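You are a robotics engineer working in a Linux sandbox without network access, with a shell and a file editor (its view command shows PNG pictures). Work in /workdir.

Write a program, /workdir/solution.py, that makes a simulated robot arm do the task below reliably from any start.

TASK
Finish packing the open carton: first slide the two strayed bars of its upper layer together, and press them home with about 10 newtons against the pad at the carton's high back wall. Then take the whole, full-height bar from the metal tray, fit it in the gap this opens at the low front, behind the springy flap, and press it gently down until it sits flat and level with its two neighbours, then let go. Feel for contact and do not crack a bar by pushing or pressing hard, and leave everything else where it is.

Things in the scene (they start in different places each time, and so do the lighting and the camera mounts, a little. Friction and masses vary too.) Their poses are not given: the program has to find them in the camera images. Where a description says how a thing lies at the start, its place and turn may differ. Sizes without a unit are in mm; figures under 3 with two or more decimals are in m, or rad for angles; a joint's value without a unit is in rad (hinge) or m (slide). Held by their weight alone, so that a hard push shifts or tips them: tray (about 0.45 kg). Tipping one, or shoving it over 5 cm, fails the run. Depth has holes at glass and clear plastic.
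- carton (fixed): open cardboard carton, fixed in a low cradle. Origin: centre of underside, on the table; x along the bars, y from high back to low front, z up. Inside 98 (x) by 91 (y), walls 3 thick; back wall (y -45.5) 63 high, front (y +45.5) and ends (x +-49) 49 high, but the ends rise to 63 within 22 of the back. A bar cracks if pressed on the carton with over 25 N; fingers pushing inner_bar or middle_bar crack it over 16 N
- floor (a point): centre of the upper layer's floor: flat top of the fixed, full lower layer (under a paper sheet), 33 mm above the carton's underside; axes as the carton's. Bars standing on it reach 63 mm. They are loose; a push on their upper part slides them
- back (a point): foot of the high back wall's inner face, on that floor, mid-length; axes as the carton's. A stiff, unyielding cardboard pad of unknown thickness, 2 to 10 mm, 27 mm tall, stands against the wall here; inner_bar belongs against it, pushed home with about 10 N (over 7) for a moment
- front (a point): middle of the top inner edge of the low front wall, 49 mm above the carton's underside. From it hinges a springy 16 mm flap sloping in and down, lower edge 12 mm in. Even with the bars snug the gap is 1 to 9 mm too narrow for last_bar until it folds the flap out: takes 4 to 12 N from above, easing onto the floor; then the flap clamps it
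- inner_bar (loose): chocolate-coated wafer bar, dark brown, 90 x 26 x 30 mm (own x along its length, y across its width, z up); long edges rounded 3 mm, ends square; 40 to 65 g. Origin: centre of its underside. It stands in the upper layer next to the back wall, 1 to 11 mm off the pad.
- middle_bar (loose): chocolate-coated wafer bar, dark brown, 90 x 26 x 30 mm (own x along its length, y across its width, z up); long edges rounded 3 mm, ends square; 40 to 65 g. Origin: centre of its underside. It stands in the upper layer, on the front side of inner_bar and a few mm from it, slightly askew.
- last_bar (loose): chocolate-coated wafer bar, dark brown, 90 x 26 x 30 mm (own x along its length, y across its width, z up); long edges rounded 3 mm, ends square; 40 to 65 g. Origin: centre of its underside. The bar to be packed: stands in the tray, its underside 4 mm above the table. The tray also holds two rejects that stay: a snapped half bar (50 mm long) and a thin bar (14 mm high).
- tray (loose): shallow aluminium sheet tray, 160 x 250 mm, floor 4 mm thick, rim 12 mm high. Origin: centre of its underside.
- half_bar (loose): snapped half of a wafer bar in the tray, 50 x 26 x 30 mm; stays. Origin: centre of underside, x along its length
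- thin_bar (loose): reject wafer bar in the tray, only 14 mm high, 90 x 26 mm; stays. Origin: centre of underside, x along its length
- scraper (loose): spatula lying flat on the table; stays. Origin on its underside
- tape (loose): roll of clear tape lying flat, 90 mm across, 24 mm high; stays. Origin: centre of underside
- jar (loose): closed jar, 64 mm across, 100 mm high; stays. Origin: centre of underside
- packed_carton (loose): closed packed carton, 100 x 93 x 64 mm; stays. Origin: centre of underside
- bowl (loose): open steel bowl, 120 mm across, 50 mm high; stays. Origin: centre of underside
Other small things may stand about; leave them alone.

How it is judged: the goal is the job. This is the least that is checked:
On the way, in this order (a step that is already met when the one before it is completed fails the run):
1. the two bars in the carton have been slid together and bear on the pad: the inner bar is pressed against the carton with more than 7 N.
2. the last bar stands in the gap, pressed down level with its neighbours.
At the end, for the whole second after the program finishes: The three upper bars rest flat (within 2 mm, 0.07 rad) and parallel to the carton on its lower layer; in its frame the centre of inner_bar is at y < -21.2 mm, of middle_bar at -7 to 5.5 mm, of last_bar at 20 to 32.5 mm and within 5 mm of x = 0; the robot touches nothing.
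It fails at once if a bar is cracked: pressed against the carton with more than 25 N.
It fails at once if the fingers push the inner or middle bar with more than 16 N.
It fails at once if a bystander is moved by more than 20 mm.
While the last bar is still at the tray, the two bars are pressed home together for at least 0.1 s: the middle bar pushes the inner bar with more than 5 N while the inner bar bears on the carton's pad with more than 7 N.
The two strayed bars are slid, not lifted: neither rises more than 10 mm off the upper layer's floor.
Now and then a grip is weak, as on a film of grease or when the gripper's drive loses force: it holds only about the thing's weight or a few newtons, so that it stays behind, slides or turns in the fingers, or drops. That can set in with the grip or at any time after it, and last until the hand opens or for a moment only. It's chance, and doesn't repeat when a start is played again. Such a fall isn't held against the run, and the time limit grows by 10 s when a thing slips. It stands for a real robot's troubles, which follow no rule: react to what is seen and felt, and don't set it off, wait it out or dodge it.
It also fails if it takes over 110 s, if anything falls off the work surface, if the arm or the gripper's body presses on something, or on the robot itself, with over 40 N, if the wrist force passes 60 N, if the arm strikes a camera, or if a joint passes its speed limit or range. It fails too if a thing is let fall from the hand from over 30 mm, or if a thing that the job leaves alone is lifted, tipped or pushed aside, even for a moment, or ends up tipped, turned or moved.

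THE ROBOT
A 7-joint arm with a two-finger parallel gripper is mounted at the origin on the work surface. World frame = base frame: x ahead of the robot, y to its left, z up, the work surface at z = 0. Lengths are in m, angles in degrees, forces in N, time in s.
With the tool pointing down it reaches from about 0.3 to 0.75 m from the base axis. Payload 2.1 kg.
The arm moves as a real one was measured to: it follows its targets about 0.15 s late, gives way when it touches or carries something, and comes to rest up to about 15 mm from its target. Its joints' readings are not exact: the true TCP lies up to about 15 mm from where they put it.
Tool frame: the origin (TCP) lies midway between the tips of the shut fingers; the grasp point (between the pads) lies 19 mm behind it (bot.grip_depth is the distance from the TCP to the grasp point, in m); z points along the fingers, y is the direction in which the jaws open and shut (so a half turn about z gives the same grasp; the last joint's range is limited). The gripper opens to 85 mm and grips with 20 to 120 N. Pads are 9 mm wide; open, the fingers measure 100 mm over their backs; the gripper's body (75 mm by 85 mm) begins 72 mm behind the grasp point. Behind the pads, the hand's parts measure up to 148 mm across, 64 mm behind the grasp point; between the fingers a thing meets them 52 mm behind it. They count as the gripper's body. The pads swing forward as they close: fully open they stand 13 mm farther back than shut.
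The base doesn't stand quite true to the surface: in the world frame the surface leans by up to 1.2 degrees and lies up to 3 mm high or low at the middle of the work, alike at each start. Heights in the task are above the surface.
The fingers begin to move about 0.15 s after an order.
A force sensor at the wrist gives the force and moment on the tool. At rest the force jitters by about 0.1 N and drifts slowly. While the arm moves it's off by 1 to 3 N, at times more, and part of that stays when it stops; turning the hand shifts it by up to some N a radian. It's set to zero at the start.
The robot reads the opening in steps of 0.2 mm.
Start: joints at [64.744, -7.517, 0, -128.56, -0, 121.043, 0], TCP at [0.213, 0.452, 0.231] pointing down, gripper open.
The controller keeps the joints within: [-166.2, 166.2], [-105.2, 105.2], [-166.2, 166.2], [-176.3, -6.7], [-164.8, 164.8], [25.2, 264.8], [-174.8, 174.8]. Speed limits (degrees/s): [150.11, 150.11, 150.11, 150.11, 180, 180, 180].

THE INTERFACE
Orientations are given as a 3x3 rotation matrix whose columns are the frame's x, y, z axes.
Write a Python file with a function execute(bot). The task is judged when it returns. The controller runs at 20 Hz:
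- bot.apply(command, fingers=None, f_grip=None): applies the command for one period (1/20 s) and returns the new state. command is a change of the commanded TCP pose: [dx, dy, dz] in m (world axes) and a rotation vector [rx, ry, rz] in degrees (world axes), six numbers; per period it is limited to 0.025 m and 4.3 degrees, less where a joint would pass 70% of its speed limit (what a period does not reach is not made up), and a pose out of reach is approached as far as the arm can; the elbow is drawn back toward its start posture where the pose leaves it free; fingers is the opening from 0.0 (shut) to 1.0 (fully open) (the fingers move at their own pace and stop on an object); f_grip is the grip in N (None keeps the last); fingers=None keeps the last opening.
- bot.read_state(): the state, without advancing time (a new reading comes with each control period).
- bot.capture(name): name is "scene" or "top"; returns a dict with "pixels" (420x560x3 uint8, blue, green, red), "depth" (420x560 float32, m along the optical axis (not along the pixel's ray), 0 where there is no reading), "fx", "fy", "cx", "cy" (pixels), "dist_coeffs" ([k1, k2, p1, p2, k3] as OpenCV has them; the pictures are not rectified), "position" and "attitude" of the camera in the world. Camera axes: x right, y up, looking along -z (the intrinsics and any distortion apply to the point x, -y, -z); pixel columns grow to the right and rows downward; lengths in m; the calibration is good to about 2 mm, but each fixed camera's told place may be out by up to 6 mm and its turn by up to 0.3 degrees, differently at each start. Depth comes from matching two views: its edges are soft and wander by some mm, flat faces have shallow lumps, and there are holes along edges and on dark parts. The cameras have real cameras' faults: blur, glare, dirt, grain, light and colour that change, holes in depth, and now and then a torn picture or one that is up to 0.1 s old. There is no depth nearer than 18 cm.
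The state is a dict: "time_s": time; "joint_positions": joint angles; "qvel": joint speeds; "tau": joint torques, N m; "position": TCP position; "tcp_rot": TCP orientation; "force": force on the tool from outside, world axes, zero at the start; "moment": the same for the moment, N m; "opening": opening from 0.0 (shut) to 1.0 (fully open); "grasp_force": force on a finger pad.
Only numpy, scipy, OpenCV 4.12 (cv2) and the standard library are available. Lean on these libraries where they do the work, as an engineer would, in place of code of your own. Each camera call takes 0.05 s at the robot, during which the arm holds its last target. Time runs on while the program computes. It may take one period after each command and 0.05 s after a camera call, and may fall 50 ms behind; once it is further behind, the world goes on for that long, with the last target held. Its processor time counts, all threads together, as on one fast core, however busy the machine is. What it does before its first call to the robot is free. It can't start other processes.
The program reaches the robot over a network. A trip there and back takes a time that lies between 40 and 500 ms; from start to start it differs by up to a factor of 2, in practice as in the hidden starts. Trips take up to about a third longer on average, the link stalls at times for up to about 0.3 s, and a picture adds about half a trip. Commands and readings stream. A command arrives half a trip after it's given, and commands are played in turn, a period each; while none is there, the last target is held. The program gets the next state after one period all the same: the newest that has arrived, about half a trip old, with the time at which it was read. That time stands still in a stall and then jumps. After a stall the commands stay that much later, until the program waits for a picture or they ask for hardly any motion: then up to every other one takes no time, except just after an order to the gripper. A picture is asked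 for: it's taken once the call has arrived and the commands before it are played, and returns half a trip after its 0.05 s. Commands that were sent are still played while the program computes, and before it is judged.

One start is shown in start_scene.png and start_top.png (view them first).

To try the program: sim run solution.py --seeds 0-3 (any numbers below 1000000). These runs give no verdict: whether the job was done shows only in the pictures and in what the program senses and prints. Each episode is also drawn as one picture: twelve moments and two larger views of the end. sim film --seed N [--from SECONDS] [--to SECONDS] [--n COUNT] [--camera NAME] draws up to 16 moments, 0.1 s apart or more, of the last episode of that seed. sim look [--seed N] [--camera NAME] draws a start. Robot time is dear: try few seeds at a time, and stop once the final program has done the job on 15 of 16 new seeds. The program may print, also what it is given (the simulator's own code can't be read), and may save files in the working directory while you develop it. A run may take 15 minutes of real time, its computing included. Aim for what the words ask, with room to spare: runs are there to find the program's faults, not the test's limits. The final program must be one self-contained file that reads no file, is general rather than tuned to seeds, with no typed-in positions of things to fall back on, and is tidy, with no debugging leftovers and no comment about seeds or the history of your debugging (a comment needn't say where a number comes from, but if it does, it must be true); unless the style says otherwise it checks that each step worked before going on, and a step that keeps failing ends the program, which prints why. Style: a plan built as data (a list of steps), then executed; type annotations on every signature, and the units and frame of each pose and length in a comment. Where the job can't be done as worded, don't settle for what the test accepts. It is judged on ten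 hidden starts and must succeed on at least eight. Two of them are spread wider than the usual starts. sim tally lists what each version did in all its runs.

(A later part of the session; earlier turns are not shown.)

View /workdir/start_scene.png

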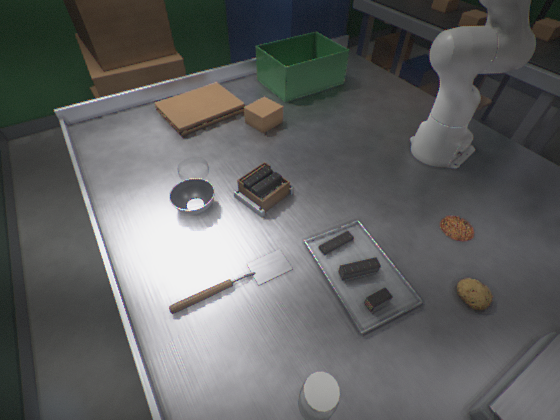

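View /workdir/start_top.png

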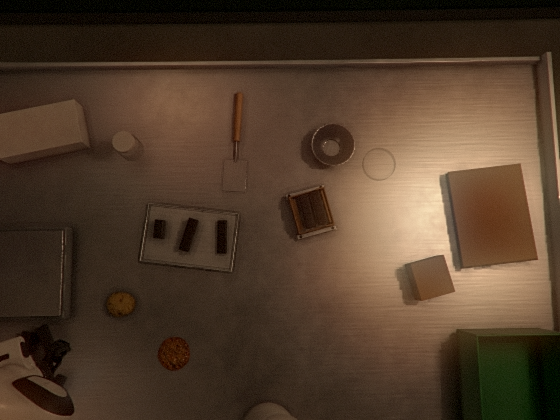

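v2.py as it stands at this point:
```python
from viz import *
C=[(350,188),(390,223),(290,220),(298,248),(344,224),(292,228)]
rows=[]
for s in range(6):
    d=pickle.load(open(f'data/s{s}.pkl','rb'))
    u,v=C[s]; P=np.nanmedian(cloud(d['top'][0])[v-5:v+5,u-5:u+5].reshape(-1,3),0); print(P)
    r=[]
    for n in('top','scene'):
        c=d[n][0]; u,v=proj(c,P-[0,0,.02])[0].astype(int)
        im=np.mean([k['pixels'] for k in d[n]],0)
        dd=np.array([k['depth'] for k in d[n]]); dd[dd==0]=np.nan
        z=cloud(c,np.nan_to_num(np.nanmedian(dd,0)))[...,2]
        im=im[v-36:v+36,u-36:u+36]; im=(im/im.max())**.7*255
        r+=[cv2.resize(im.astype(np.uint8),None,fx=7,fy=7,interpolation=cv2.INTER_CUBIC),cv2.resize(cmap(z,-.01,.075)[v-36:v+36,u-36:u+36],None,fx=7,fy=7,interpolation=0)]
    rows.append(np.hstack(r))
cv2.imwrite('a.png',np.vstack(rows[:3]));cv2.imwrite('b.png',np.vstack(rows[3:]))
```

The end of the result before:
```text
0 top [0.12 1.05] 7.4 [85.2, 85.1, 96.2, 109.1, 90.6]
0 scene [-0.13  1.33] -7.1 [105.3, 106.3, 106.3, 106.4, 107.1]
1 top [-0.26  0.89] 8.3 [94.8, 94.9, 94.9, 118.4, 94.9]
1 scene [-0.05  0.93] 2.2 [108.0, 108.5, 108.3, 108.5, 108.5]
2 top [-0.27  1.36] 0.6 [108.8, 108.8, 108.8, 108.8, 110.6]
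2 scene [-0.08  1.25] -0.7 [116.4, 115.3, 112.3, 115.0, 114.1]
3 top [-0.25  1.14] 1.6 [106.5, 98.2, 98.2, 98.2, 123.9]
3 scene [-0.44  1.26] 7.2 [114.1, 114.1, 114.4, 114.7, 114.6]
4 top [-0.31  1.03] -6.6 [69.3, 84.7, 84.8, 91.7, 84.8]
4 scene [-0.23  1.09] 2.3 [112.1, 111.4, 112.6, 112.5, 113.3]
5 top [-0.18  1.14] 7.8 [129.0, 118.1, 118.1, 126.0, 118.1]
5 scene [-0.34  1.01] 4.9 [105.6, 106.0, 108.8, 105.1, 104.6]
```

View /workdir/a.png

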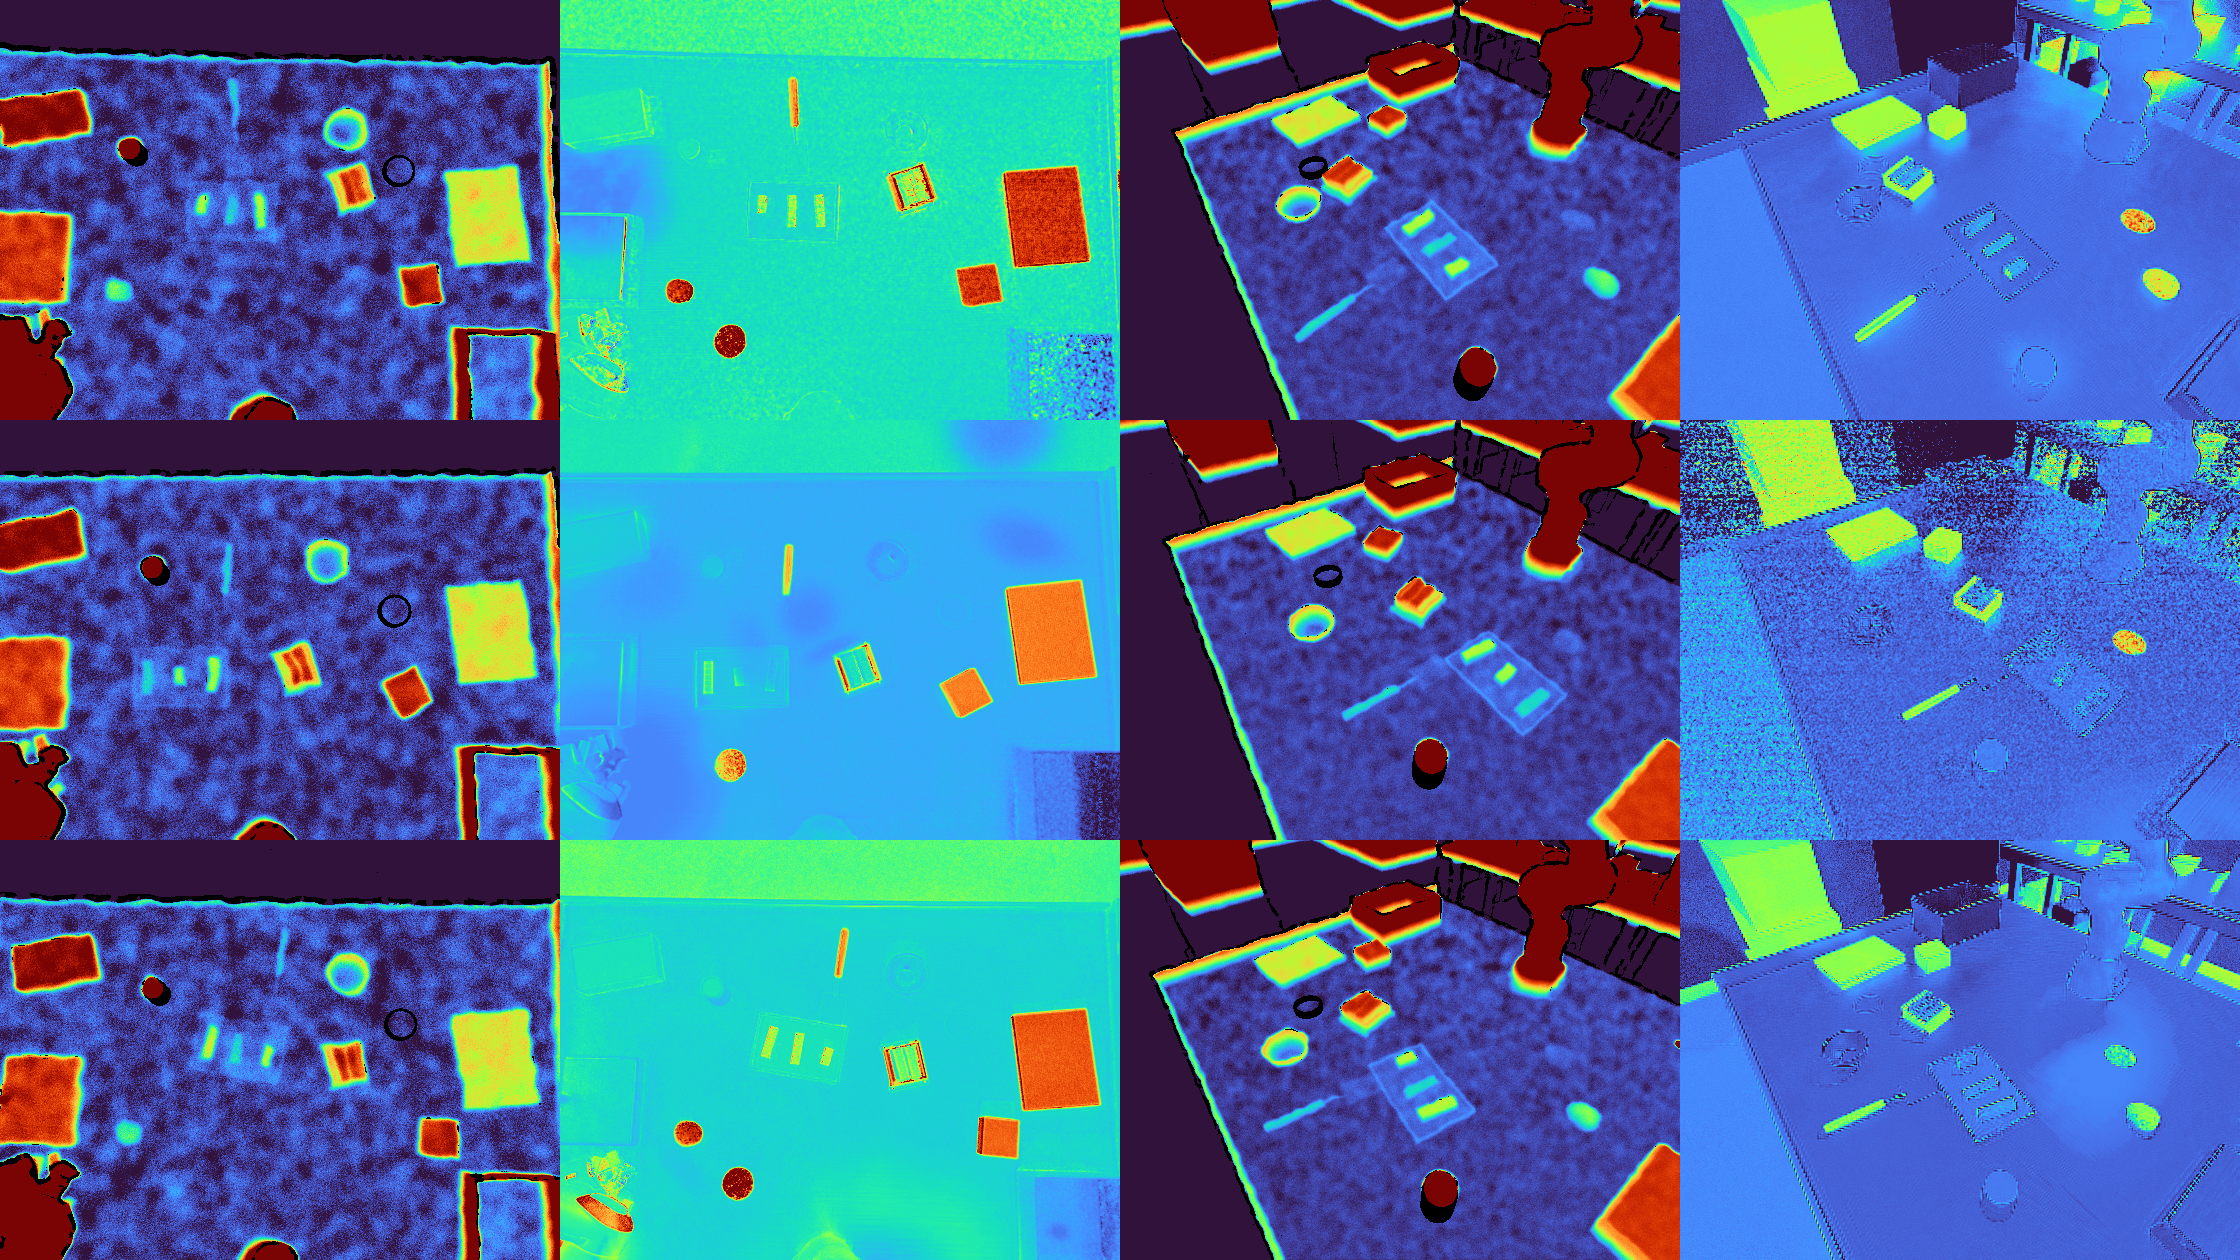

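```bash
cd /workdir; cat > part_vision.py <<'E'
from __future__ import annotations

import itertools
from dataclasses import dataclass, field
from typing import Any, Callable, Sequence

import cv2
import numpy as np
from scipy import ndimage, optimize
from scipy.spatial.transform import Rotation

Array = np.ndarray

# ---------------------------------------------------------------- given sizes (mm)
BAR_LENGTH, BAR_WIDTH, BAR_HEIGHT, BAR_ROUNDING = 90.0, 26.0, 30.0, 3.0
INSIDE_X, INSIDE_Y, WALL = 49.0, 45.5, 3.0  # carton frame: inner faces; wall thickness
LOW_RIM, HIGH_RIM, FLOOR = 49.0, 63.0, 33.0  # carton frame: heights
HIGH_END = 22.0  # length of the raised part of the end walls
BAR_TOP = FLOOR + BAR_HEIGHT  # carton frame: top of the upper layer
TRAY_FLOOR = 4.0  # above the table
REACH = (250.0, 800.0)  # distance from the base axis within which things are looked for
CELL = 3.0  # cell of the overhead maps
MAP_CORNER = np.array([150.0, -600.0])  # table frame: x, y of the maps' first cell
MAP_SHAPE = (220, 400)  # cells along x and y


class Failure(Exception):
    """A step did not work; the message says why."""


# ---------------------------------------------------------------- geometry
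def turn(yaw: float, pitch: float = 0.0) -> Array:
    """Rotation by pitch about y, then by yaw about z (degrees)."""
    return Rotation.from_euler("yz", [pitch, yaw], degrees=True).as_matrix()


@dataclass(frozen=True)
class Pose:
    """A frame within the table frame."""

    origin: Array  # mm
    yaw: float  # degrees about the table's normal
    pitch: float = 0.0  # degrees about the frame's own y

    def to_table(self, points: Any) -> Array:
        """Points of this frame (mm) in the table frame."""
        return np.asarray(points, float) @ turn(self.yaw, self.pitch).T + self.origin

    def to_local(self, points: Any) -> Array:
        """Points of the table frame (mm) in this frame."""
        return (np.asarray(points, float) - self.origin) @ turn(self.yaw, self.pitch)

    def moved(self, x: float, y: float, z: float = 0.0, yaw: float = 0.0, pitch: float = 0.0) -> Pose:
        """This frame shifted (mm) and turned (degrees) along its own axes."""
        return Pose(self.to_table([x, y, z]), self.yaw + yaw, self.pitch + pitch)


def bar_corners(width: float = BAR_WIDTH, height: float = BAR_HEIGHT) -> Array:
    """Points (mm, bar frame) whose convex hull is a bar with its rounded long edges."""
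    cut = 0.6 * BAR_ROUNDING
    half = [(width / 2 - cut, 0), (width / 2, cut), (width / 2, height - cut), (width / 2 - cut, height)]
    return np.array([(sx * BAR_LENGTH / 2, sy * y, z) for sx in (-1, 1) for sy in (-1, 1) for y, z in half])


# ---------------------------------------------------------------- cameras
def fill_gaps(values: Array, missing: Array) -> Array:
    """Replaces each missing pixel by the nearest one that is there."""
    nearest = ndimage.distance_transform_edt(missing, return_distances=False, return_indices=True)
    return values[tuple(nearest)]


class View:
    """Rectified pictures of one camera, merged, with that camera's pose in the table frame."""

    def __init__(self, shots: Sequence[dict], table: tuple[Array, Array] | None = None) -> None:
        shot = shots[0]
        self.matrix = np.array([[shot["fx"], 0, shot["cx"]], [0, shot["fy"], shot["cy"]], [0, 0, 1]])
        rows, cols = shot["depth"].shape
        maps = cv2.initUndistortRectifyMap(
            self.matrix, np.asarray(shot["dist_coeffs"]), None, self.matrix, (cols, rows), cv2.CV_32FC1)
        pixels = [s["pixels"].astype(np.float32) for s in shots]
        pixels = [p * (pixels[0].mean() / p.mean()) for p in pixels]
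        merged = sum(pixels) / len(pixels)
        if len(pixels) == 3:  # the median drops a torn picture
            merged = sum(pixels) - np.maximum.reduce(pixels) - np.minimum.reduce(pixels)
        self.colour = cv2.remap(merged, *maps, cv2.INTER_LINEAR, borderMode=cv2.BORDER_REPLICATE)
        self.grey = cv2.cvtColor(self.colour, cv2.COLOR_BGR2GRAY)
        readings = sum((s["depth"] > 0).astype(np.float32) for s in shots)
        depth = 1000 * sum(s["depth"] for s in shots) / np.maximum(readings, 1)  # mm
        depth = cv2.remap(depth, *maps, cv2.INTER_NEAREST)
        self.seen = depth > 0
        depth = fill_gaps(depth, ~self.seen)
        v, u = np.mgrid[:rows, :cols]
        local = np.dstack([(u - shot["cx"]) / shot["fx"] * depth, (v - shot["cy"]) / shot["fy"] * depth, depth])
        axes = np.asarray(shot["attitude"]) * [1, -1, -1]  # OpenCV's camera axes in the world
        centre = 1000 * np.asarray(shot["position"])  # mm, world frame
        # The table frame as this camera sees it: axes and origin (mm) in the world frame.
        self.table = table or self.fit_table(local[::4, ::4].reshape(-1, 3) @ axes.T + centre)
        self.axes = self.table[0].T @ axes
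        self.centre = self.table[0].T @ (centre - self.table[1])  # mm, table frame
        self.points = local @ self.axes.T + self.centre  # mm, table frame, one for each pixel

    @staticmethod
    def fit_table(points: Array) -> tuple[Array, Array]:
        """Axes and origin of the table frame from points (mm) of the world frame."""
        radius = np.hypot(points[:, 0], points[:, 1])
        points = points[(radius > REACH[0]) & (radius < REACH[1]) & (points[:, 0] > MAP_CORNER[0])]
        design = np.c_[points[:, :2], np.ones(len(points))]
        plane = np.zeros(3)
        for band in (35.0, 15.0, 8.0, 5.0, 5.0):  # mm
            near = abs(design @ plane - points[:, 2]) < band
            plane = np.linalg.lstsq(design[near], points[near, 2], rcond=None)[0]
        return Rotation.from_rotvec([plane[1], -plane[0], 0]).as_matrix(), np.array([0, 0, plane[2]])

    def project(self, points: Array) -> Array:
        """Pixels (column, row) of points (mm, table frame)."""
        image = (points - self.centre) @ self.axes @ self.matrix.T
        return image[..., :2] / image[..., 2:]

    def cardboard(self) -> Array:
        """How much redder than the table each pixel is, in grey levels."""
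        blue, red = self.colour[..., 0], self.colour[..., 2]
        table = abs(self.points[::4, ::4, 2]) < 4
        return red - blue * np.median(red[::4, ::4][table] / (blue[::4, ::4][table] + 1))

    def darkness(self) -> Array:
        """Each pixel's darkness against its surroundings: 0 as bright, 1 black."""
        grey = cv2.GaussianBlur(self.grey, (0, 0), 0.7)
        return 1 - grey / (1 + cv2.morphologyEx(grey, cv2.MORPH_CLOSE, np.ones((19, 19), np.uint8)))

    def overhead(self, values: Array, shift: Any = 0.0) -> Array:
        """Map of per-pixel values over the table's x and y, the points shifted by shift (mm)."""
        cells = np.rint(((self.points + shift)[..., :2] - MAP_CORNER) / CELL).astype(int)
        inside = (cells[..., 0] >= 0) & (cells[..., 0] < MAP_SHAPE[0])
        inside &= (cells[..., 1] >= 0) & (cells[..., 1] < MAP_SHAPE[1])
        index = np.ravel_multi_index(cells[inside].T, MAP_SHAPE)
        count, total = (np.bincount(index, w, np.prod(MAP_SHAPE)).reshape(MAP_SHAPE) for w in (None, values[inside]))
        return fill_gaps(total / np.maximum(count, 1), count == 0).astype(np.float32)


# ---------------------------------------------------------------- finding things
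def match(maps: Sequence[Array], model: Callable[[Array, Array], tuple[list[Array], Array]],
          yaws: Sequence[float], allowed: Array | bool = True) -> tuple[Pose, float]:
    """Pose at which a model fits the overhead maps best, and its mean squared misfit.

    The model turns x, y (mm, its own frame) into a value for each map and a mask of where they count.
    """
    half = 25  # cells
    dx, dy = CELL * np.mgrid[-half:half + 1, -half:half + 1]
    x, y = CELL * np.indices(MAP_SHAPE) + MAP_CORNER[:, None, None]
    allowed = allowed & (np.hypot(x, y) > REACH[0]) & (np.hypot(x, y) < REACH[1])
    squares = sum(m * m for m in maps)
    best = (np.inf, 0, 0.0)
    for yaw in yaws:
        c, s = np.cos(np.radians(yaw)), np.sin(np.radians(yaw))
        values, mask = model(c * dx + s * dy, c * dy - s * dx)
        weight = mask / mask.sum()
        misfit = cv2.filter2D(squares, -1, weight)
        for image, value in zip(maps, values):
            misfit += (weight * value ** 2).sum() - 2 * cv2.filter2D(image, -1, weight * value)
        misfit[~allowed] = np.inf
        best = min(best, (misfit.min(), misfit.argmin(), yaw))
    return Pose(np.array([x.flat[best[1]], y.flat[best[1]], 0.0]), best[2]), float(best[0])


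def edge_strips(edges: Array, count: int = 10) -> tuple[Array, Array, Array]:
    """Pixels just right and just left of directed edges (n x 2 x 2, pixels), and their weights."""
    along = edges[:, 1] - edges[:, 0]
    length = np.linalg.norm(along, axis=1) + 1e-9
    right = 0.8 * np.c_[-along[:, 1], along[:, 0]] / length[:, None]
    points = edges[:, :1] + ((np.arange(count) + 0.5) / count)[:, None] * along[:, None]
    return ((points + right[:, None]).reshape(-1, 2), (points - right[:, None]).reshape(-1, 2),
            np.repeat(length / length.sum() / count, count))


def fit_edges(image: Array, edges: Callable[[Array], Array], steps: Sequence[float],
              search: int, soften: float = 0.6) -> tuple[Array, float]:
    """Parameters (from zero) that lay a model's edges on the image's, and the mean contrast there.

    The image is higher to the right of each edge. The first two parameters are first tried
    on a grid of search steps to each side.
    """
    image = cv2.GaussianBlur(image, (0, 0), soften)
    steps = np.asarray(steps, float)

    def contrast(right: Array, left: Array, weights: Array) -> Array:
        high, low = (ndimage.map_coordinates(image, [p[..., 1], p[..., 0]], order=1, mode="nearest")
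                     for p in (right, left))
        return (high - low) @ weights

    unit = np.eye(len(steps))
    start = edges(0 * steps)
    slide = np.array([edges(steps * unit[i]).mean((0, 1)) - start.mean((0, 1)) for i in (0, 1)])
    grid = np.array(list(itertools.product(range(-search, search + 1), repeat=2)), float)
    right, left, weights = edge_strips(start)
    shifts = (grid @ slide)[:, None]
    guess = grid[contrast(right + shifts, left + shifts, weights).argmax()] @ unit[:2]
    found = optimize.minimize(
        lambda p: -contrast(*edge_strips(edges(p * steps))), guess, method="Nelder-Mead",
        options={"initial_simplex": np.vstack([guess, guess + unit]), "xatol": 0.03, "fatol": np.inf})
    return found.x * steps, -found.fun


def outline(view: View, points: Array) -> Array:
    """Edges (pixels) round the picture of the convex hull of points (mm, table frame), inside to the right."""
    pixels = view.project(points)
    hull = pixels[cv2.convexHull(pixels.astype(np.float32), returnPoints=False).ravel()]
    return np.stack([hull, np.roll(hull, -1, 0)], 1)


def carton_edges(view: View, carton: Pose) -> Array:
    """Edges (mm, carton frame) where the camera sees cardboard end, the cardboard to their right."""
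    eye = carton.to_local(view.centre)
    x, y, step = INSIDE_X + WALL, INSIDE_Y + WALL, HIGH_END - INSIDE_Y
    steep = eye[2] > 2 * np.hypot(eye[0], eye[1])
    # Pieces of wall, clockwise from above: start, end, height.
    walls = [((-x, y), (x, y), LOW_RIM), ((x, y), (x, step), LOW_RIM), ((x, step), (x, -y), HIGH_RIM),
             ((x, -y), (-x, -y), HIGH_RIM), ((-x, -y), (-x, step), HIGH_RIM), ((-x, step), (-x, y), LOW_RIM)]
    cradle = 14.0  # mm, about the height to which the cradle hides the ends
    edges, facing = [], []
    for a, b, height in walls:
        a, b = np.array(a), np.array(b)
        out = np.array([a[1] - b[1], b[0] - a[0]]) / np.linalg.norm(b - a)
        facing.append(out @ (eye[:2] - a) > 0)
        if not facing[-1]:
            if steep or height == HIGH_RIM or out[1]:
                edges.append([(*a, height), (*b, height)])
            continue
        foot = 0.0 if out[1] else cradle
        edges.append([(*a, foot), (*b, foot)])
        if not steep and out[1] <= 0:
            edges.append([(*(b - WALL * out), height), (*(a - WALL * out), height)])
    for i, (a, _, height) in enumerate(walls):
        if facing[i] != facing[i - 1]:
            ends = [(*a, height), (*a, cradle)]
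            edges.append(ends if facing[i] else ends[::-1])
    return np.array(edges)


def fit_carton(view: View, guess: Pose, search: int) -> Pose:
    """The carton's pose in one camera's table frame, refined from a guess."""
    edges = carton_edges(view, guess)
    (x, y, yaw), _ = fit_edges(view.cardboard(), lambda p: view.project(
        guess.moved(p[0], p[1], 0, p[2]).to_table(edges)), (2, 2, 2), search)
    return guess.moved(x, y, 0, yaw)


def find_carton(top: View) -> tuple[Pose, float]:
    """Rough pose of the open carton: high and dark within, low at the front, cardboard round it."""
    def model(x: Array, y: Array) -> tuple[list[Array], Array]:
        within = (abs(x) < INSIDE_X + WALL) & (abs(y) < INSIDE_Y + WALL)
        bars = (abs(x) < BAR_LENGTH / 2) & (y > -INSIDE_Y + 8) & (y < 22)
        height = np.where(bars, BAR_TOP - 3, 45.0) * within
        board = within & ((y > INSIDE_Y - 12) | (y < -INSIDE_Y + 4))
        return [ndimage.gaussian_filter(height, 1.5) / 20, ndimage.gaussian_filter(1.0 * board, 1)], \
            (abs(x) < 64) & (abs(y) < 60)

    board = np.clip(top.cardboard() / (top.grey + 10) / 0.5, 0, 1)
    maps = [top.overhead(np.clip(top.points[..., 2], 0, 120) / 20), top.overhead(board)]
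    return match(maps, model, range(-180, 180, 10))


def find_bar(top: View, scene: View, shift: Array, carton: Pose) -> tuple[Pose, float]:
    def model(x: Array, y: Array) -> tuple[list[Array], Array]:
        bar = ndimage.gaussian_filter(1.0 * ((abs(x) < BAR_LENGTH / 2) & (abs(y) < BAR_WIDTH / 2)), 1)
        return [(2 + BAR_HEIGHT * bar) / 15, 1.2 * bar], (abs(x) < 54) & (abs(y) < 22)

    height = (top.overhead(top.points[..., 2], shift) + 2 * scene.overhead(scene.points[..., 2])) / 3
    maps = [np.clip(height, 0, 80) / 15, top.overhead(np.clip(top.darkness() / 0.5, 0, 1.2), shift)]
    return match(maps, model, range(-90, 90, 10))


def fit_bar(view: View, guess: Pose, search: int) -> tuple[Pose, float]:
    corners = bar_corners()
    (x, y, yaw), contrast = fit_edges(-np.sqrt(view.grey), lambda p: outline(
        view, guess.moved(p[0], p[1], 0, p[2]).to_table(corners)), (2, 2, 3), search)
    return guess.moved(x, y, 0, yaw), contrast
E
cat > t1.py <<'E'
from part_vision import *
import pickle,time,sys
cv2.setNumThreads(1)
def crop(view,edges,r=34,k=7,sz=None):
    c=np.concatenate([e.reshape(-1,2) for e in edges]).mean(0).astype(int); o=c-r
    im=cv2.getRectSubPix(view.colour,(2*r+1,2*r+1),tuple(map(float,c)))
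    im=cv2.resize(((im/im.max())**.7*255).astype(np.uint8),None,fx=k,fy=k,interpolation=cv2.INTER_CUBIC)
    for E in edges:
      for e in E:
        p=((e-o+.5)*k-.5).round().astype(int); cv2.line(im,tuple(map(int,p[0])),tuple(map(int,p[1])),(0,255,0),1)
    return im
if __name__=='__main__':
  rows=[]
  for s in range(6):
    d=pickle.load(open(f'data/s{s}.pkl','rb')); t=[time.process_time()]
    top=View(d['top'][:3]); sc=View(d['scene'][:3]); t+=[time.process_time()]
    g,m=find_carton(top); t+=[time.process_time()]
    a=fit_carton(top,g,4); b=fit_carton(sc,a,9); t+=[time.process_time()]
    print(s,g,m,'\n ',a,'\n ',b)
    sh=b.origin-a.origin
    g,m=find_bar(top,sc,sh,b); t+=[time.process_time()]
    g=g.moved(0,0,4)
    ba,c1=fit_bar(top,Pose(g.origin-sh,g.yaw),4); bb,c2=fit_bar(sc,Pose(ba.origin+sh,ba.yaw),4); t+=[time.process_time()]
    print('  bar',g,m,'\n  ',ba.origin+sh,ba.yaw,c1,'\n  ',bb,c2,np.diff(t).round(2))
    rows.append(np.hstack([crop(top,[top.project(a.to_table(carton_edges(top,a)))]),crop(sc,[sc.project(b.to_table(carton_edges(sc,b)))]),
      crop(top,[outline(top,ba.to_table(bar_corners()))]),crop(sc,[outline(sc,bb.to_table(bar_corners()))])]))
  cv2.imwrite('a.png',np.vstack(rows[:3]));cv2.imwrite('b.png',np.vstack(rows[3:]))
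E
OMP_NUM_THREADS=1 python3 t1.py
```

View /workdir/a.png

View /workdir/b.png

```text
0 Pose(origin=array([ 633., -243.,    0.]), yaw=-160, pitch=0.0) 0.5428389310836792 
  Pose(origin=array([ 632.84233651, -241.87086311,    0.        ]), yaw=np.float64(-160.77462588346702), pitch=0.0) 
  Pose(origin=array([ 619.85118052, -253.91045985,    0.        ]), yaw=np.float64(-161.04339721409653), pitch=0.0)
  bar Pose(origin=array([552.,   0.,   4.]), yaw=10.0, pitch=0.0) 0.5575081706047058 
   [551.29448033  -0.83143763   4.        ] 5.856544541632903 1.9466308902016183 
   Pose(origin=array([553.34443851,  12.54180819,   4.        ]), yaw=np.float64(5.885295396168535), pitch=0.0) 2.8928085280349545 [0.19 0.8  0.04 0.45 0.04]
1 Pose(origin=array([ 516., -321.,    0.]), yaw=0, pitch=0.0) 0.5406948328018188 
  Pose(origin=array([ 514.10802936, -319.58896039,    0.        ]), yaw=np.float64(2.6299940220294493), pitch=0.0) 
  Pose(origin=array([ 514.73874684, -312.65187987,    0.        ]), yaw=np.float64(3.3945734988781413), pitch=0.0)
  bar Pose(origin=array([513., 132.,   4.]), yaw=-10.0, pitch=0.0) 0.41089925169944763 
   [513.83222411 134.59750522   4.        ] -13.046604672318335 2.009662501630289 
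   Pose(origin=array([515.02666047, 133.99765661,   4.        ]), yaw=np.float64(-13.01649844955248), pitch=0.0) 1.7319487340715454 [0.14 0.85 0.03 0.46 0.03]
2 Pose(origin=array([534., -57.,   0.]), yaw=10, pitch=0.0) 0.3786398470401764 
  Pose(origin=array([530.23871908, -56.7955255 ,   0.        ]), yaw=np.float64(11.510401485859678), pitch=0.0) 
  Pose(origin=array([535.51542457, -65.16796815,   0.        ]), yaw=np.float64(12.688334950038989), pitch=0.0)
  bar Pose(origin=array([507., 273.,   4.]), yaw=-20.0, pitch=0.0) 0.317521333694458 
   [506.85010152 273.24694221   4.        ] -23.29799602871338 1.4759189874562928 
   Pose(origin=array([511.07922575, 274.3460111 ,   4.        ]), yaw=np.float64(-23.342928218996), pitch=0.0) 1.18549716013142 [0.12 0.83 0.03 0.46 0.04]
3 Pose(origin=array([465., -90.,   0.]), yaw=20, pitch=0.0) 0.31491348147392273 
  Pose(origin=array([460.47950444, -89.64393989,   0.        ]), yaw=np.float64(19.311291371234184), pitch=0.0) 
  Pose(origin=array([450.30169676, -91.91145599,   0.        ]), yaw=np.float64(19.628434721236033), pitch=0.0)
  bar Pose(origin=array([435., 135.,   4.]), yaw=-10.0, pitch=0.0) 0.31074532866477966 
   [435.06766783 136.41169361   4.        ] -6.86998941107648 1.8766940522693714 
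   Pose(origin=array([437.56555039, 136.27402599,   4.        ]), yaw=np.float64(-9.873513820955901), pitch=0.0) 1.0282113238935637 [0.11 0.81 0.03 0.46 0.03]
4 Pose(origin=array([ 531., -207.,    0.]), yaw=10, pitch=0.0) 0.5002733469009399 
  Pose(origin=array([ 527.07310377, -205.34599413,    0.        ]), yaw=np.float64(12.292533213429298), pitch=0.0) 
  Pose(origin=array([ 527.27503694, -207.26966634,    0.        ]), yaw=np.float64(13.307259266710346), pitch=0.0)
  bar Pose(origin=array([582., 168.,   4.]), yaw=-10.0, pitch=0.0) 0.3847993314266205 
   [586.24085985 167.1598894    4.        ] -16.194250467721975 2.215155305409363 
   Pose(origin=array([585.35587257, 169.50671897,   4.        ]), yaw=np.float64(-14.648658111873285), pitch=0.0) 2.5355797408758978 [0.11 0.8  0.04 0.45 0.04]
5 Pose(origin=array([504., -69.,   0.]), yaw=-20, pitch=0.0) 0.36263471841812134 
  Pose(origin=array([500.47815253, -67.43528348,   0.        ]), yaw=np.float64(-17.76969125188795), pitch=0.0) 
  Pose(origin=array([503.46742211, -67.98477302,   0.        ]), yaw=np.float64(-17.23408137103352), pitch=0.0)
  bar Pose(origin=array([414., 222.,   4.]), yaw=-10.0, pitch=0.0) 0.2986914813518524 
   [415.2605694  222.45994348   4.        ] -12.037822692530717 2.1662404297334215 
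   Pose(origin=array([416.72438823, 223.47686148,   4.        ]), yaw=np.float64(-11.10913673160166), pitch=0.0) 0.9139584208662386 [0.11 0.81 0.04 0.45 0.04]
```

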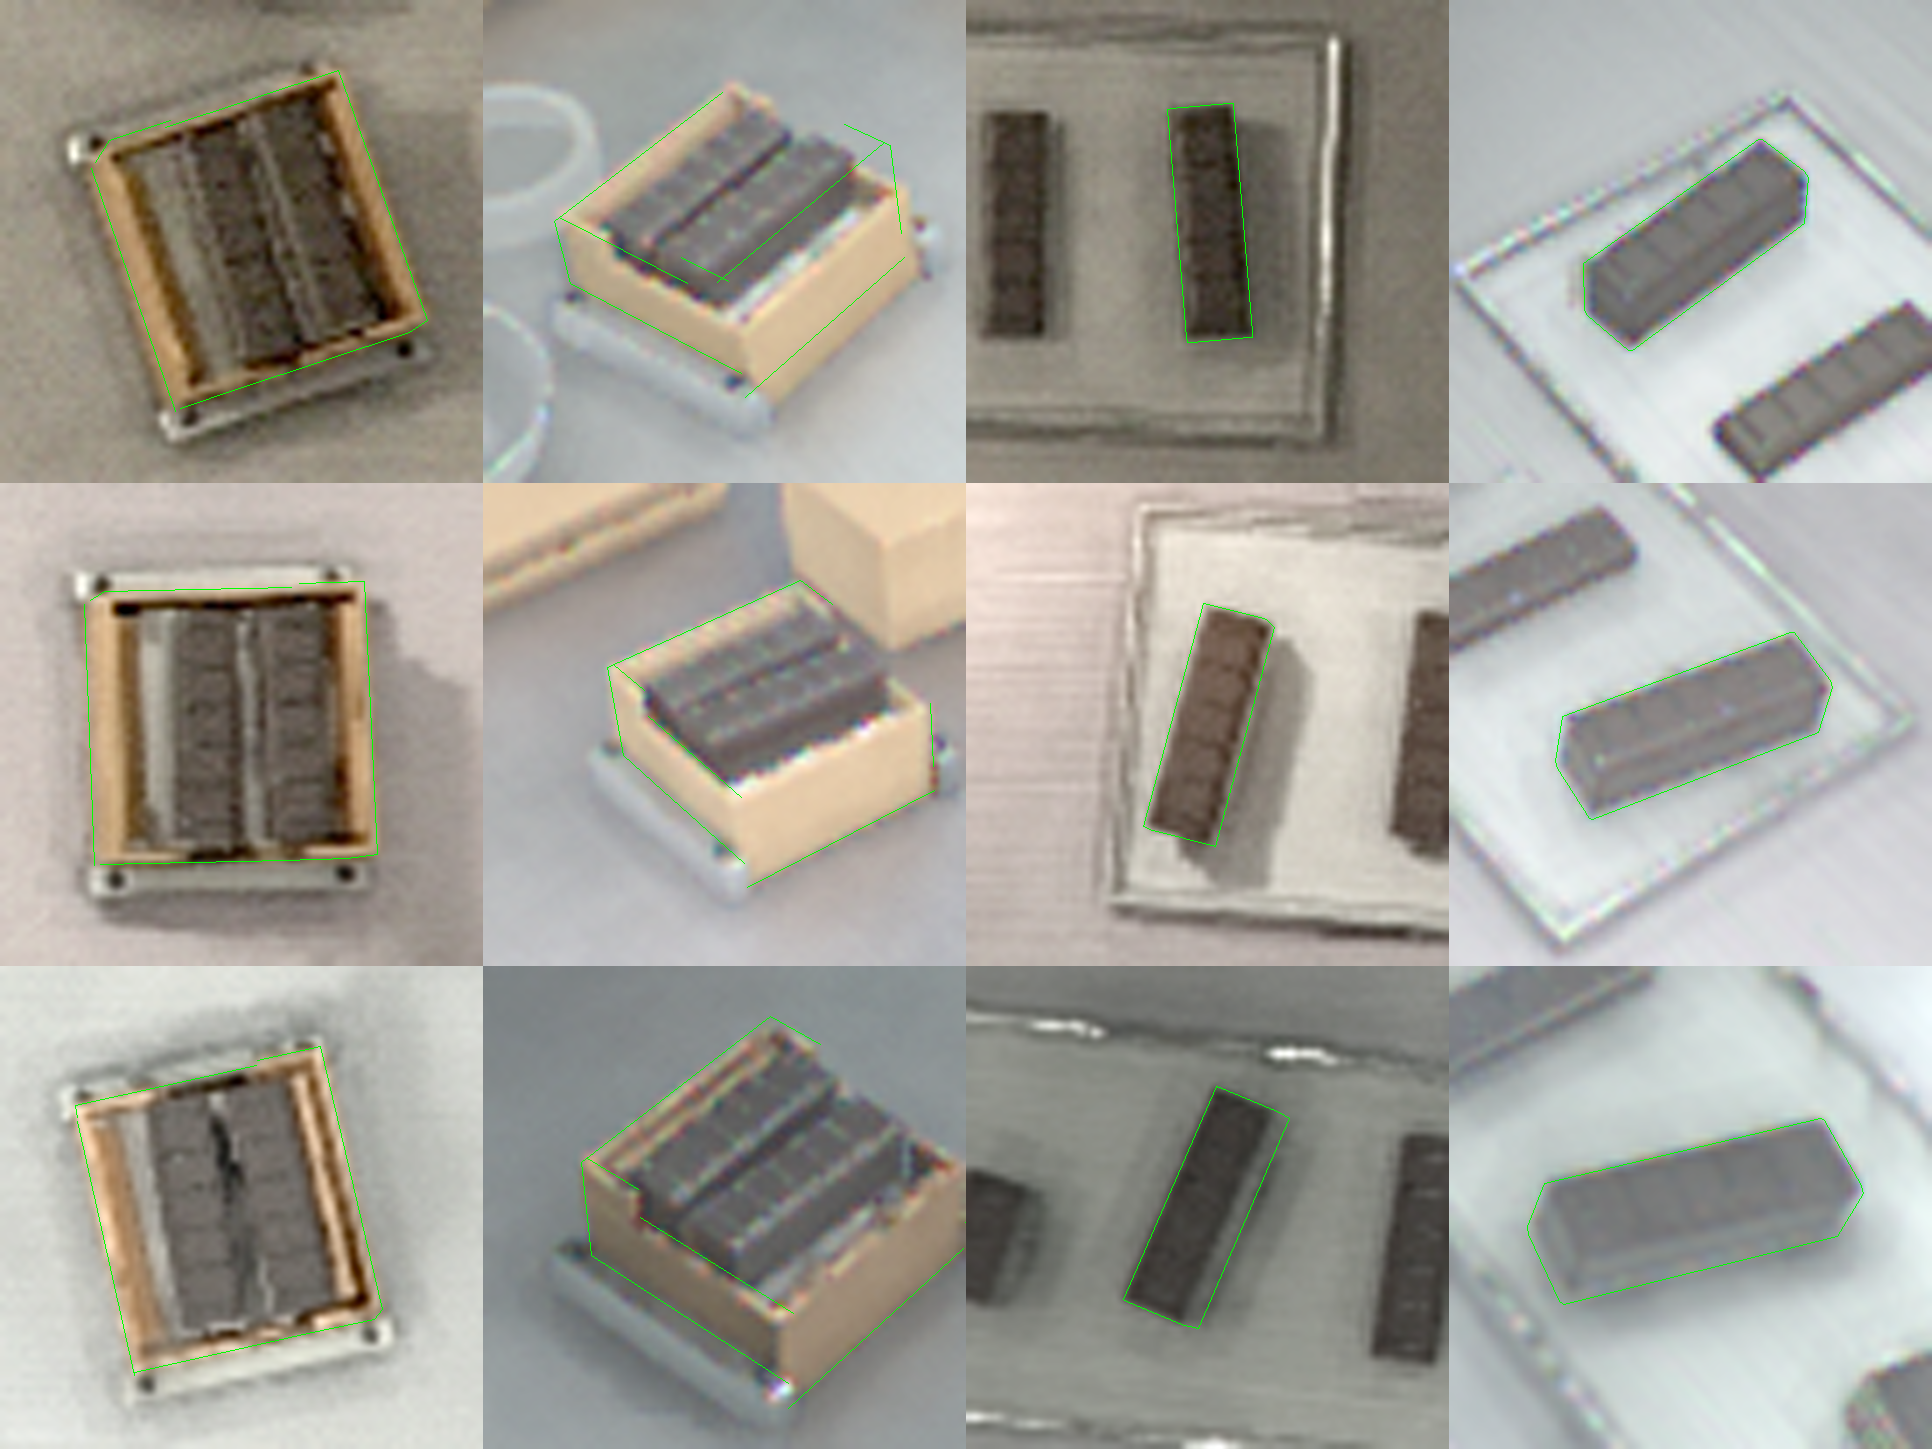

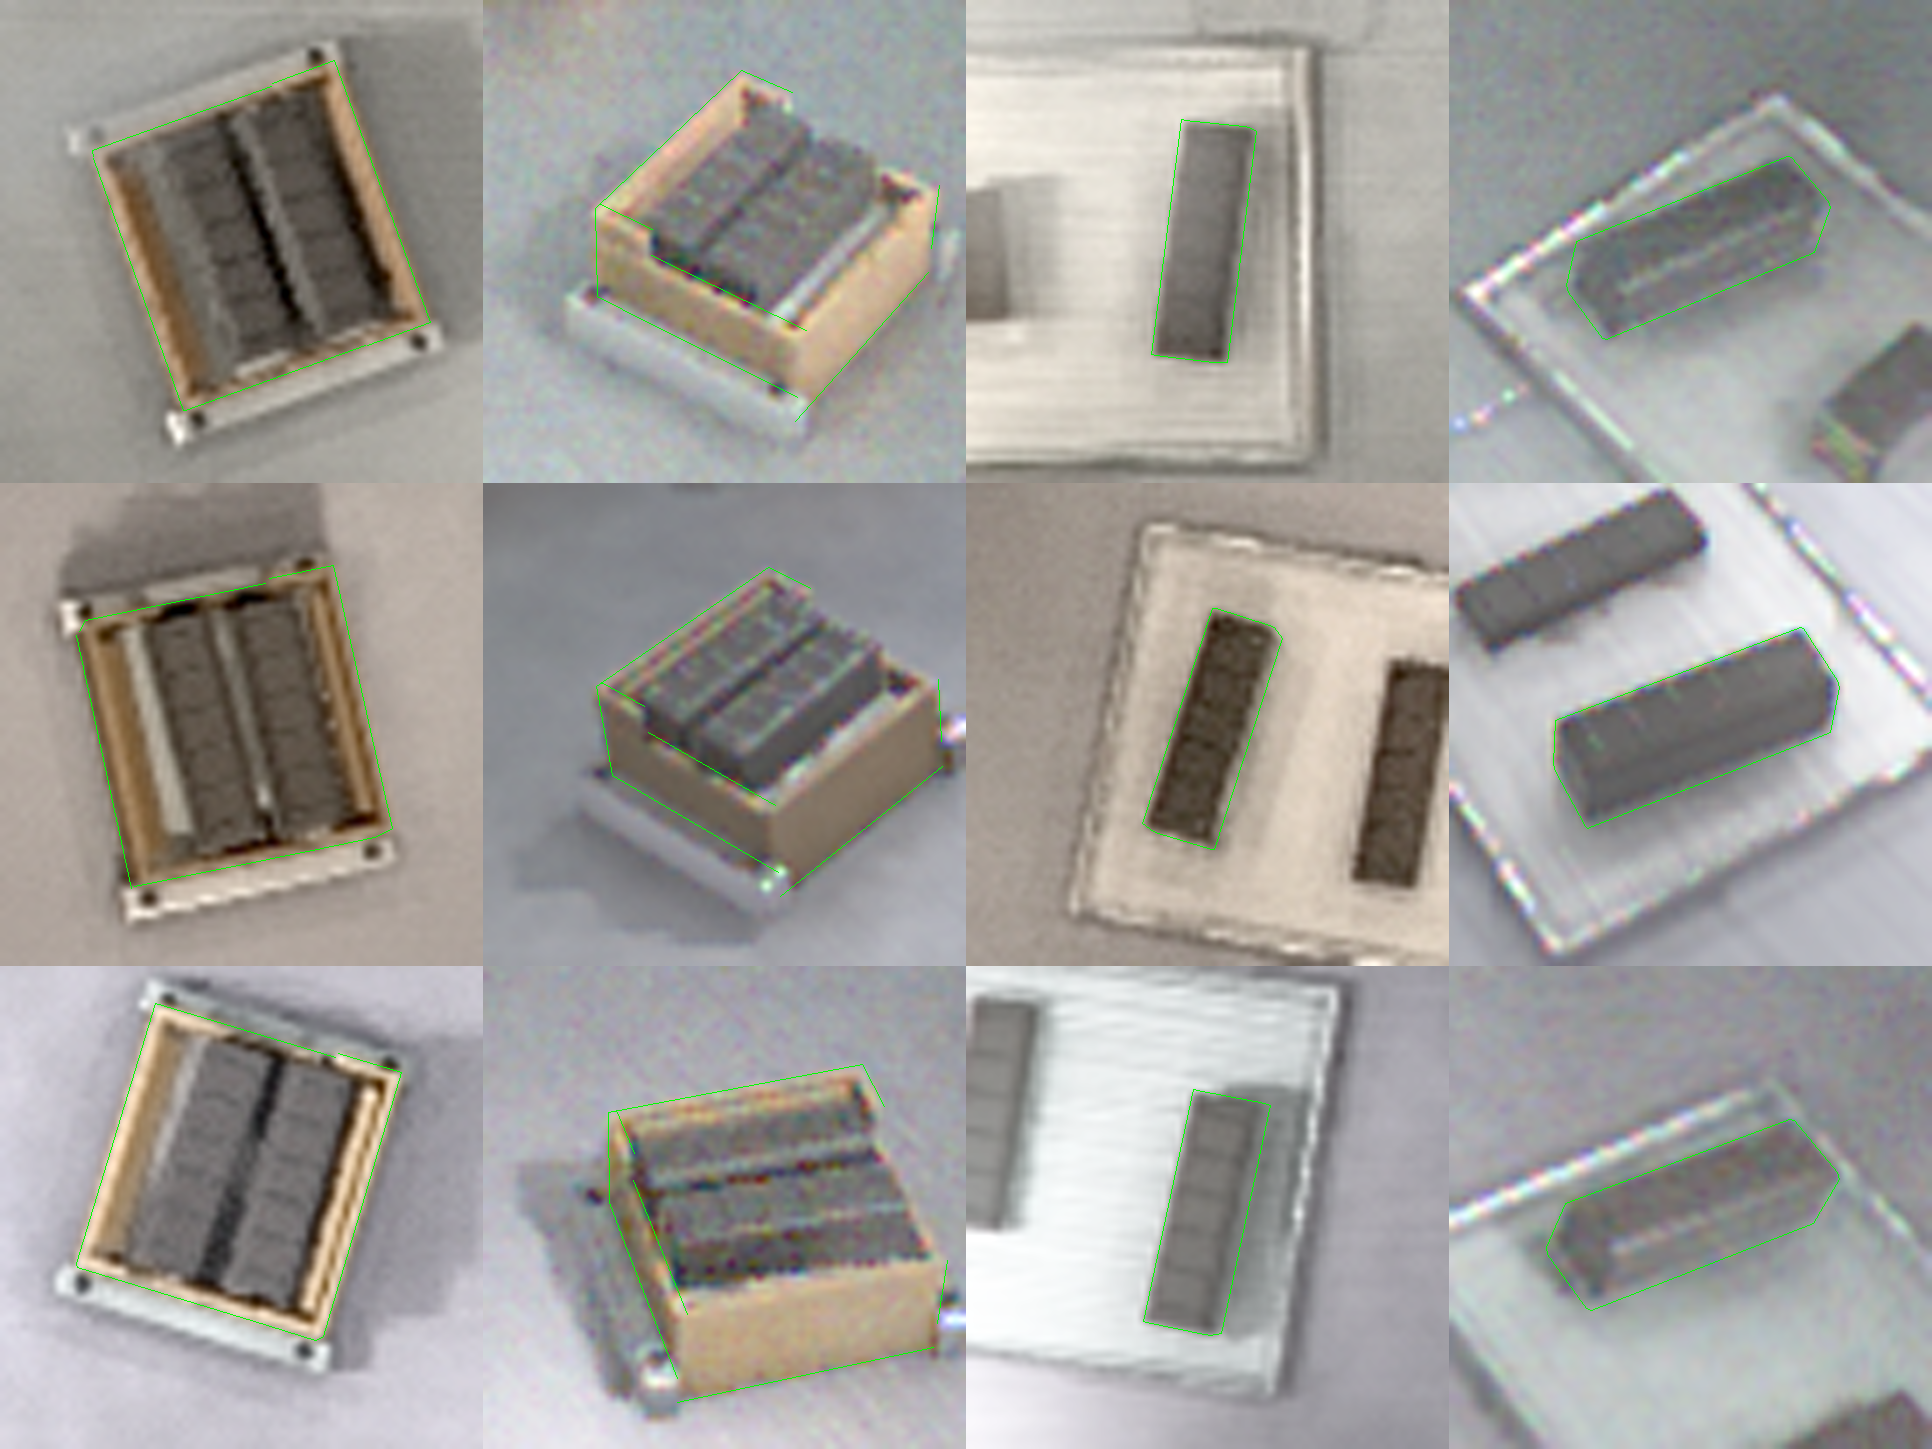

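```bash
cd /workdir; python3 - <<'E'
s=open('part_vision.py').read()
s=s.replace('''        weight = mask / mask.sum()
''','''        weight = (mask / mask.sum()).astype(np.float32)
''').replace("cv2.filter2D(image, -1, weight * value)","cv2.filter2D(image, -1, np.float32(weight * value))")
s+='''

def locate_carton(top: View, scene: View) -> tuple[Pose, Pose]:
    guess, misfit = find_carton(top)
    rough = fit_carton(top, guess, 4)
    options = []
    for flip in (0, 180):
        above = fit_carton(top, rough.moved(0, 0, 0, flip), 1)
        aslant = fit_carton(scene, above, 10)
        step = 0.0
        for view, pose in ((top, above), (scene, aslant)):
            x, y, z = pose.to_local(view.points[view.seen]).T
            back, front = (np.percentile(z[(abs(x) < 40) & (abs(y - at) < 7)], 75) for at in (-36, 36))
            step += (back - front) / 2
        options.append((step, above, aslant))
    print([o[0] for o in options])
    return max(options, key=lambda option: option[0])[1:]
'''
open('part_vision.py','w').write(s)
s=open('t1.py').read()
s=s.replace("g,m=find_carton(top); t+=[time.process_time()]\n    a=fit_carton(top,g,4); b=fit_carton(sc,a,9);","g=m=0;a,b=locate_carton(top,sc);")
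open('t1.py','w').write(s)
E
OMP_NUM_THREADS=1 python3 t1.py | grep -v Pose\(o.*bar
cat > exp_tail.py <<'E'

import pickle
def execute(bot):
    log=[]; pics=[]
    top=View([bot.capture('top') for _ in range(2)]); sh=[bot.capture('scene') for _ in range(2)]; sc=View(sh)
    a,b=locate_carton(top,sc); print(a,b)
    Rt=sc.table[0]; W=lambda p: Rt@b.to_table(p)+sc.table[1]
    s=bot.read_state(); S={'s':s,'p':s['position']*1000,'R':s['tcp_rot'].copy(),'tag':''}
    Rg=Rt@turn(b.yaw)@np.diag([1,-1,-1]); Rc=Rt@turn(b.yaw)
    def step(dp=np.zeros(3),dr=np.zeros(3),f=0.):
        S['s']=s=bot.apply(np.r_[dp/1000,dr],f,40); S['p']=S['p']+dp
        log.append(dict(s,cmd=S['p'],tag=S['tag'])); return s
    def go(p,T,rot=False):
        d=p-S['p']; n=int(T*20); u=np.linspace(0,1,n+1); u=np.diff(u**3*(10-15*u+6*u*u))
        r=Rotation.from_matrix(Rg@S['R'].T).as_rotvec(degrees=True); S['R']=Rg
        for k in u: step(d*k,r*k)
    def wait(T):
        for _ in range(int(T*20)): step()
    def snap():
        pics.append(([bot.capture('scene') for _ in range(2)],bot.capture('top'),step()))
    def fix(p):
        for _ in range(2): go(S['p']+p-S['s']['position']*1000,.4); wait(.8)
    def touch(d,v,F,L):
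        d=Rc@np.array(d,float); f0=np.mean([l['force'] for l in log[-5:]],0)
        for i in range(int(L/v*20)):
            s=step(d*v/20)
            if -(s['force']-f0)@d>F: break
        wait(1.2)
        for i in range(40): step(-d*v/20)
        wait(.6)
    S['tag']='fly'; go(W([0,90,170]),3); wait(1.2)
    S['tag']='down'; go(W([0,90,80]),1.2); wait(1.2); S['tag']='fix'; fix(W([0,90,80])); snap()
    S['tag']='over'; go(S['p']+Rc@[0,-90,5],1.2); wait(1.); snap()
    S['tag']='tz'; touch([0,0,-1],8,5,45)
    S['tag']='mv'; go(S['p']+[0,0,10],.5); go(S['p']+Rc@[0,78,0],1.2); fix(W([0,78,35])); snap()
    S['tag']='ty'; touch([0,-1,0],8,6,50)
    S['tag']='mv'; go(S['p']+Rc@[0,8,0],.5);go(S['p']+Rc@[-80,0,0],1.2); fix(W([-80,25,35])); snap()
    S['tag']='tx'; touch([1,0,0],8,6,50)
    S['tag']='up'; go(S['p']+[0,0,100],1.2)
    pickle.dump(dict(log=log,pics=pics,sh=sh,Rc=Rc,o=W([0,0,0]),b=(b.origin,b.yaw)),open(f'data/e_{int(b.origin[0])}.pkl','wb'))
E
cat part_vision.py exp_tail.py > exp.py; sim run exp.py --seeds 2-3; ls data pics
```

```text
[np.float64(-3.080919090253616), np.float64(12.53118940740734)]
0 0 0 
  Pose(origin=array([ 631.92991453, -239.56633099,    0.        ]), yaw=np.float64(18.498463742763896), pitch=0.0) 
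  Pose(origin=array([ 619.45906714, -241.69974635,    0.        ]), yaw=np.float64(18.91509820678169), pitch=0.0)
  bar Pose(origin=array([552.,   9.,   4.]), yaw=10.0, pitch=0.0) 0.40345820784568787 
   [551.8510407    9.05770342   4.        ] 5.822865802952134 1.9465593354838795 
   Pose(origin=array([553.35804839,  12.53123371,   4.        ]), yaw=np.float64(5.889188212889325), pitch=0.0) 2.8929432092462726 [0.17 0.97 0.45 0.05]
[np.float64(15.21242978280496), np.float64(-3.4275360646552144)]
1 0 0 
  Pose(origin=array([ 514.10802936, -319.58896039,    0.        ]), yaw=np.float64(2.6299940220294493), pitch=0.0) 
  Pose(origin=array([ 514.73874684, -312.65187987,    0.        ]), yaw=np.float64(3.3945734988781413), pitch=0.0)
  bar Pose(origin=array([513., 132.,   4.]), yaw=-10.0, pitch=0.0) 0.41089925169944763 
   [513.83222411 134.59750522   4.        ] -13.046604672318335 2.009662501630289 
   Pose(origin=array([515.02666047, 133.99765661,   4.        ]), yaw=np.float64(-13.01649844955248), pitch=0.0) 1.7319487340715454 [0.13 0.96 0.35 0.02]
[np.float64(16.9217281759246), np.float64(-16.194057393238523)]
2 0 0 
  Pose(origin=array([530.22099241, -56.76519713,   0.        ]), yaw=np.float64(11.474629109020235), pitch=0.0) 
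  Pose(origin=array([535.45811764, -65.22077841,   0.        ]), yaw=np.float64(12.734666465483789), pitch=0.0)
  bar Pose(origin=array([507., 273.,   4.]), yaw=-20.0, pitch=0.0) 0.3144627809524536 
   [506.81211971 273.14092085   4.        ] -23.109441071948787 1.4755088833138112 
   Pose(origin=array([511.18226084, 274.30406434,   4.        ]), yaw=np.float64(-23.308556102657697), pitch=0.0) 1.1855746181766484 [0.08 0.83 0.37 0.04]
[np.float64(10.508938318014827), np.float64(-4.3293828616751)]
3 0 0 
  Pose(origin=array([460.47950444, -89.64393989,   0.        ]), yaw=np.float64(19.311291371234184), pitch=0.0) 
  Pose(origin=array([450.30169676, -91.91145599,   0.        ]), yaw=np.float64(19.628434721236033), pitch=0.0)
  bar Pose(origin=array([435., 135.,   4.]), yaw=-10.0, pitch=0.0) 0.3107452690601349 
   [435.06766783 136.41169361   4.        ] -6.86998941107648 1.8766940522693714 
   Pose(origin=array([437.56555039, 136.27402599,   4.        ]), yaw=np.float64(-9.873513820955901), pitch=0.0) 1.0282113238935637 [0.09 0.82 0.37 0.04]
[np.float64(16.741448898580106), np.float64(-4.015727725052528)]
4 0 0 
  Pose(origin=array([ 527.07310377, -205.34599413,    0.        ]), yaw=np.float64(12.292533213429298), pitch=0.0) 
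  Pose(origin=array([ 527.27503694, -207.26966634,    0.        ]), yaw=np.float64(13.307259266710346), pitch=0.0)
  bar Pose(origin=array([582., 168.,   4.]), yaw=-10.0, pitch=0.0) 0.3847993314266205 
   [586.24085985 167.1598894    4.        ] -16.194250467721975 2.215155305409363 
   Pose(origin=array([585.35587257, 169.50671897,   4.        ]), yaw=np.float64(-14.648658111873285), pitch=0.0) 2.5355797408758978 [0.09 0.85 0.39 0.04]
[np.float64(13.677064315824566), np.float64(-1.101330125412062)]
5 0 0 
  Pose(origin=array([500.47815253, -67.43528348,   0.        ]), yaw=np.float64(-17.76969125188795), pitch=0.0) 
  Pose(origin=array([503.46742211, -67.98477302,   0.        ]), yaw=np.float64(-17.23408137103352), pitch=0.0)
  bar Pose(origin=array([414., 222.,   4.]), yaw=-10.0, pitch=0.0) 0.29869142174720764 
   [415.2605694  222.45994348   4.        ] -12.037822692530717 2.1662404297334215 
   Pose(origin=array([416.72438823, 223.47686148,   4.        ]), yaw=np.float64(-11.10913673160166), pitch=0.0) 0.9139584208662386 [0.09 0.8  0.37 0.04]
seed 2: ran (48.49 s, 0.33 s of it while the program computed)
  peaks (forces smoothed over 0.04 s; joint_speed as a share of its limit): {'wrist_N': 8.16, 'joint_speed': 0.29}
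  printed:
    [np.float64(-3.2495534221302194), np.float64(11.784082308661922)]
    Pose(origin=array([ 632.01343853, -239.52704141,    0.        ]), yaw=np.float64(18.367219373842303), pitch=0.0) Pose(origin=array([ 619.51649505, -241.67797196,    0.        ]), yaw=np.float64(18.960400137667648), pitch=0.0)
seed 3: ran (51.43 s, 0.38 s of it while the program computed)
  peaks (forces smoothed over 0.04 s; joint_speed as a share of its limit): {'wrist_N': 8.28, 'joint_speed': 0.29}
  printed:
    [np.float64(15.759989087369732), np.float64(-3.694409934818353)]
    Pose(origin=array([ 514.13546637, -319.52774957,    0.        ]), yaw=np.float64(2.7733528342126723), pitch=0.0) Pose(origin=array([ 514.65564969, -312.79637071,    0.        ]), yaw=np.float64(3.3966587456656896), pitch=0.0)
seed 2 drawn, picture: /workdir/pics/film_8_2.png
seed 3 drawn, picture: /workdir/pics/film_8_3.png
2 run
data:
e_514.pkl
e_619.pkl
s0.pkl
s1.pkl
s2.pkl
s3.pkl
s4.pkl
s5.pkl

pics:
film_8_2.png
film_8_3.png
```

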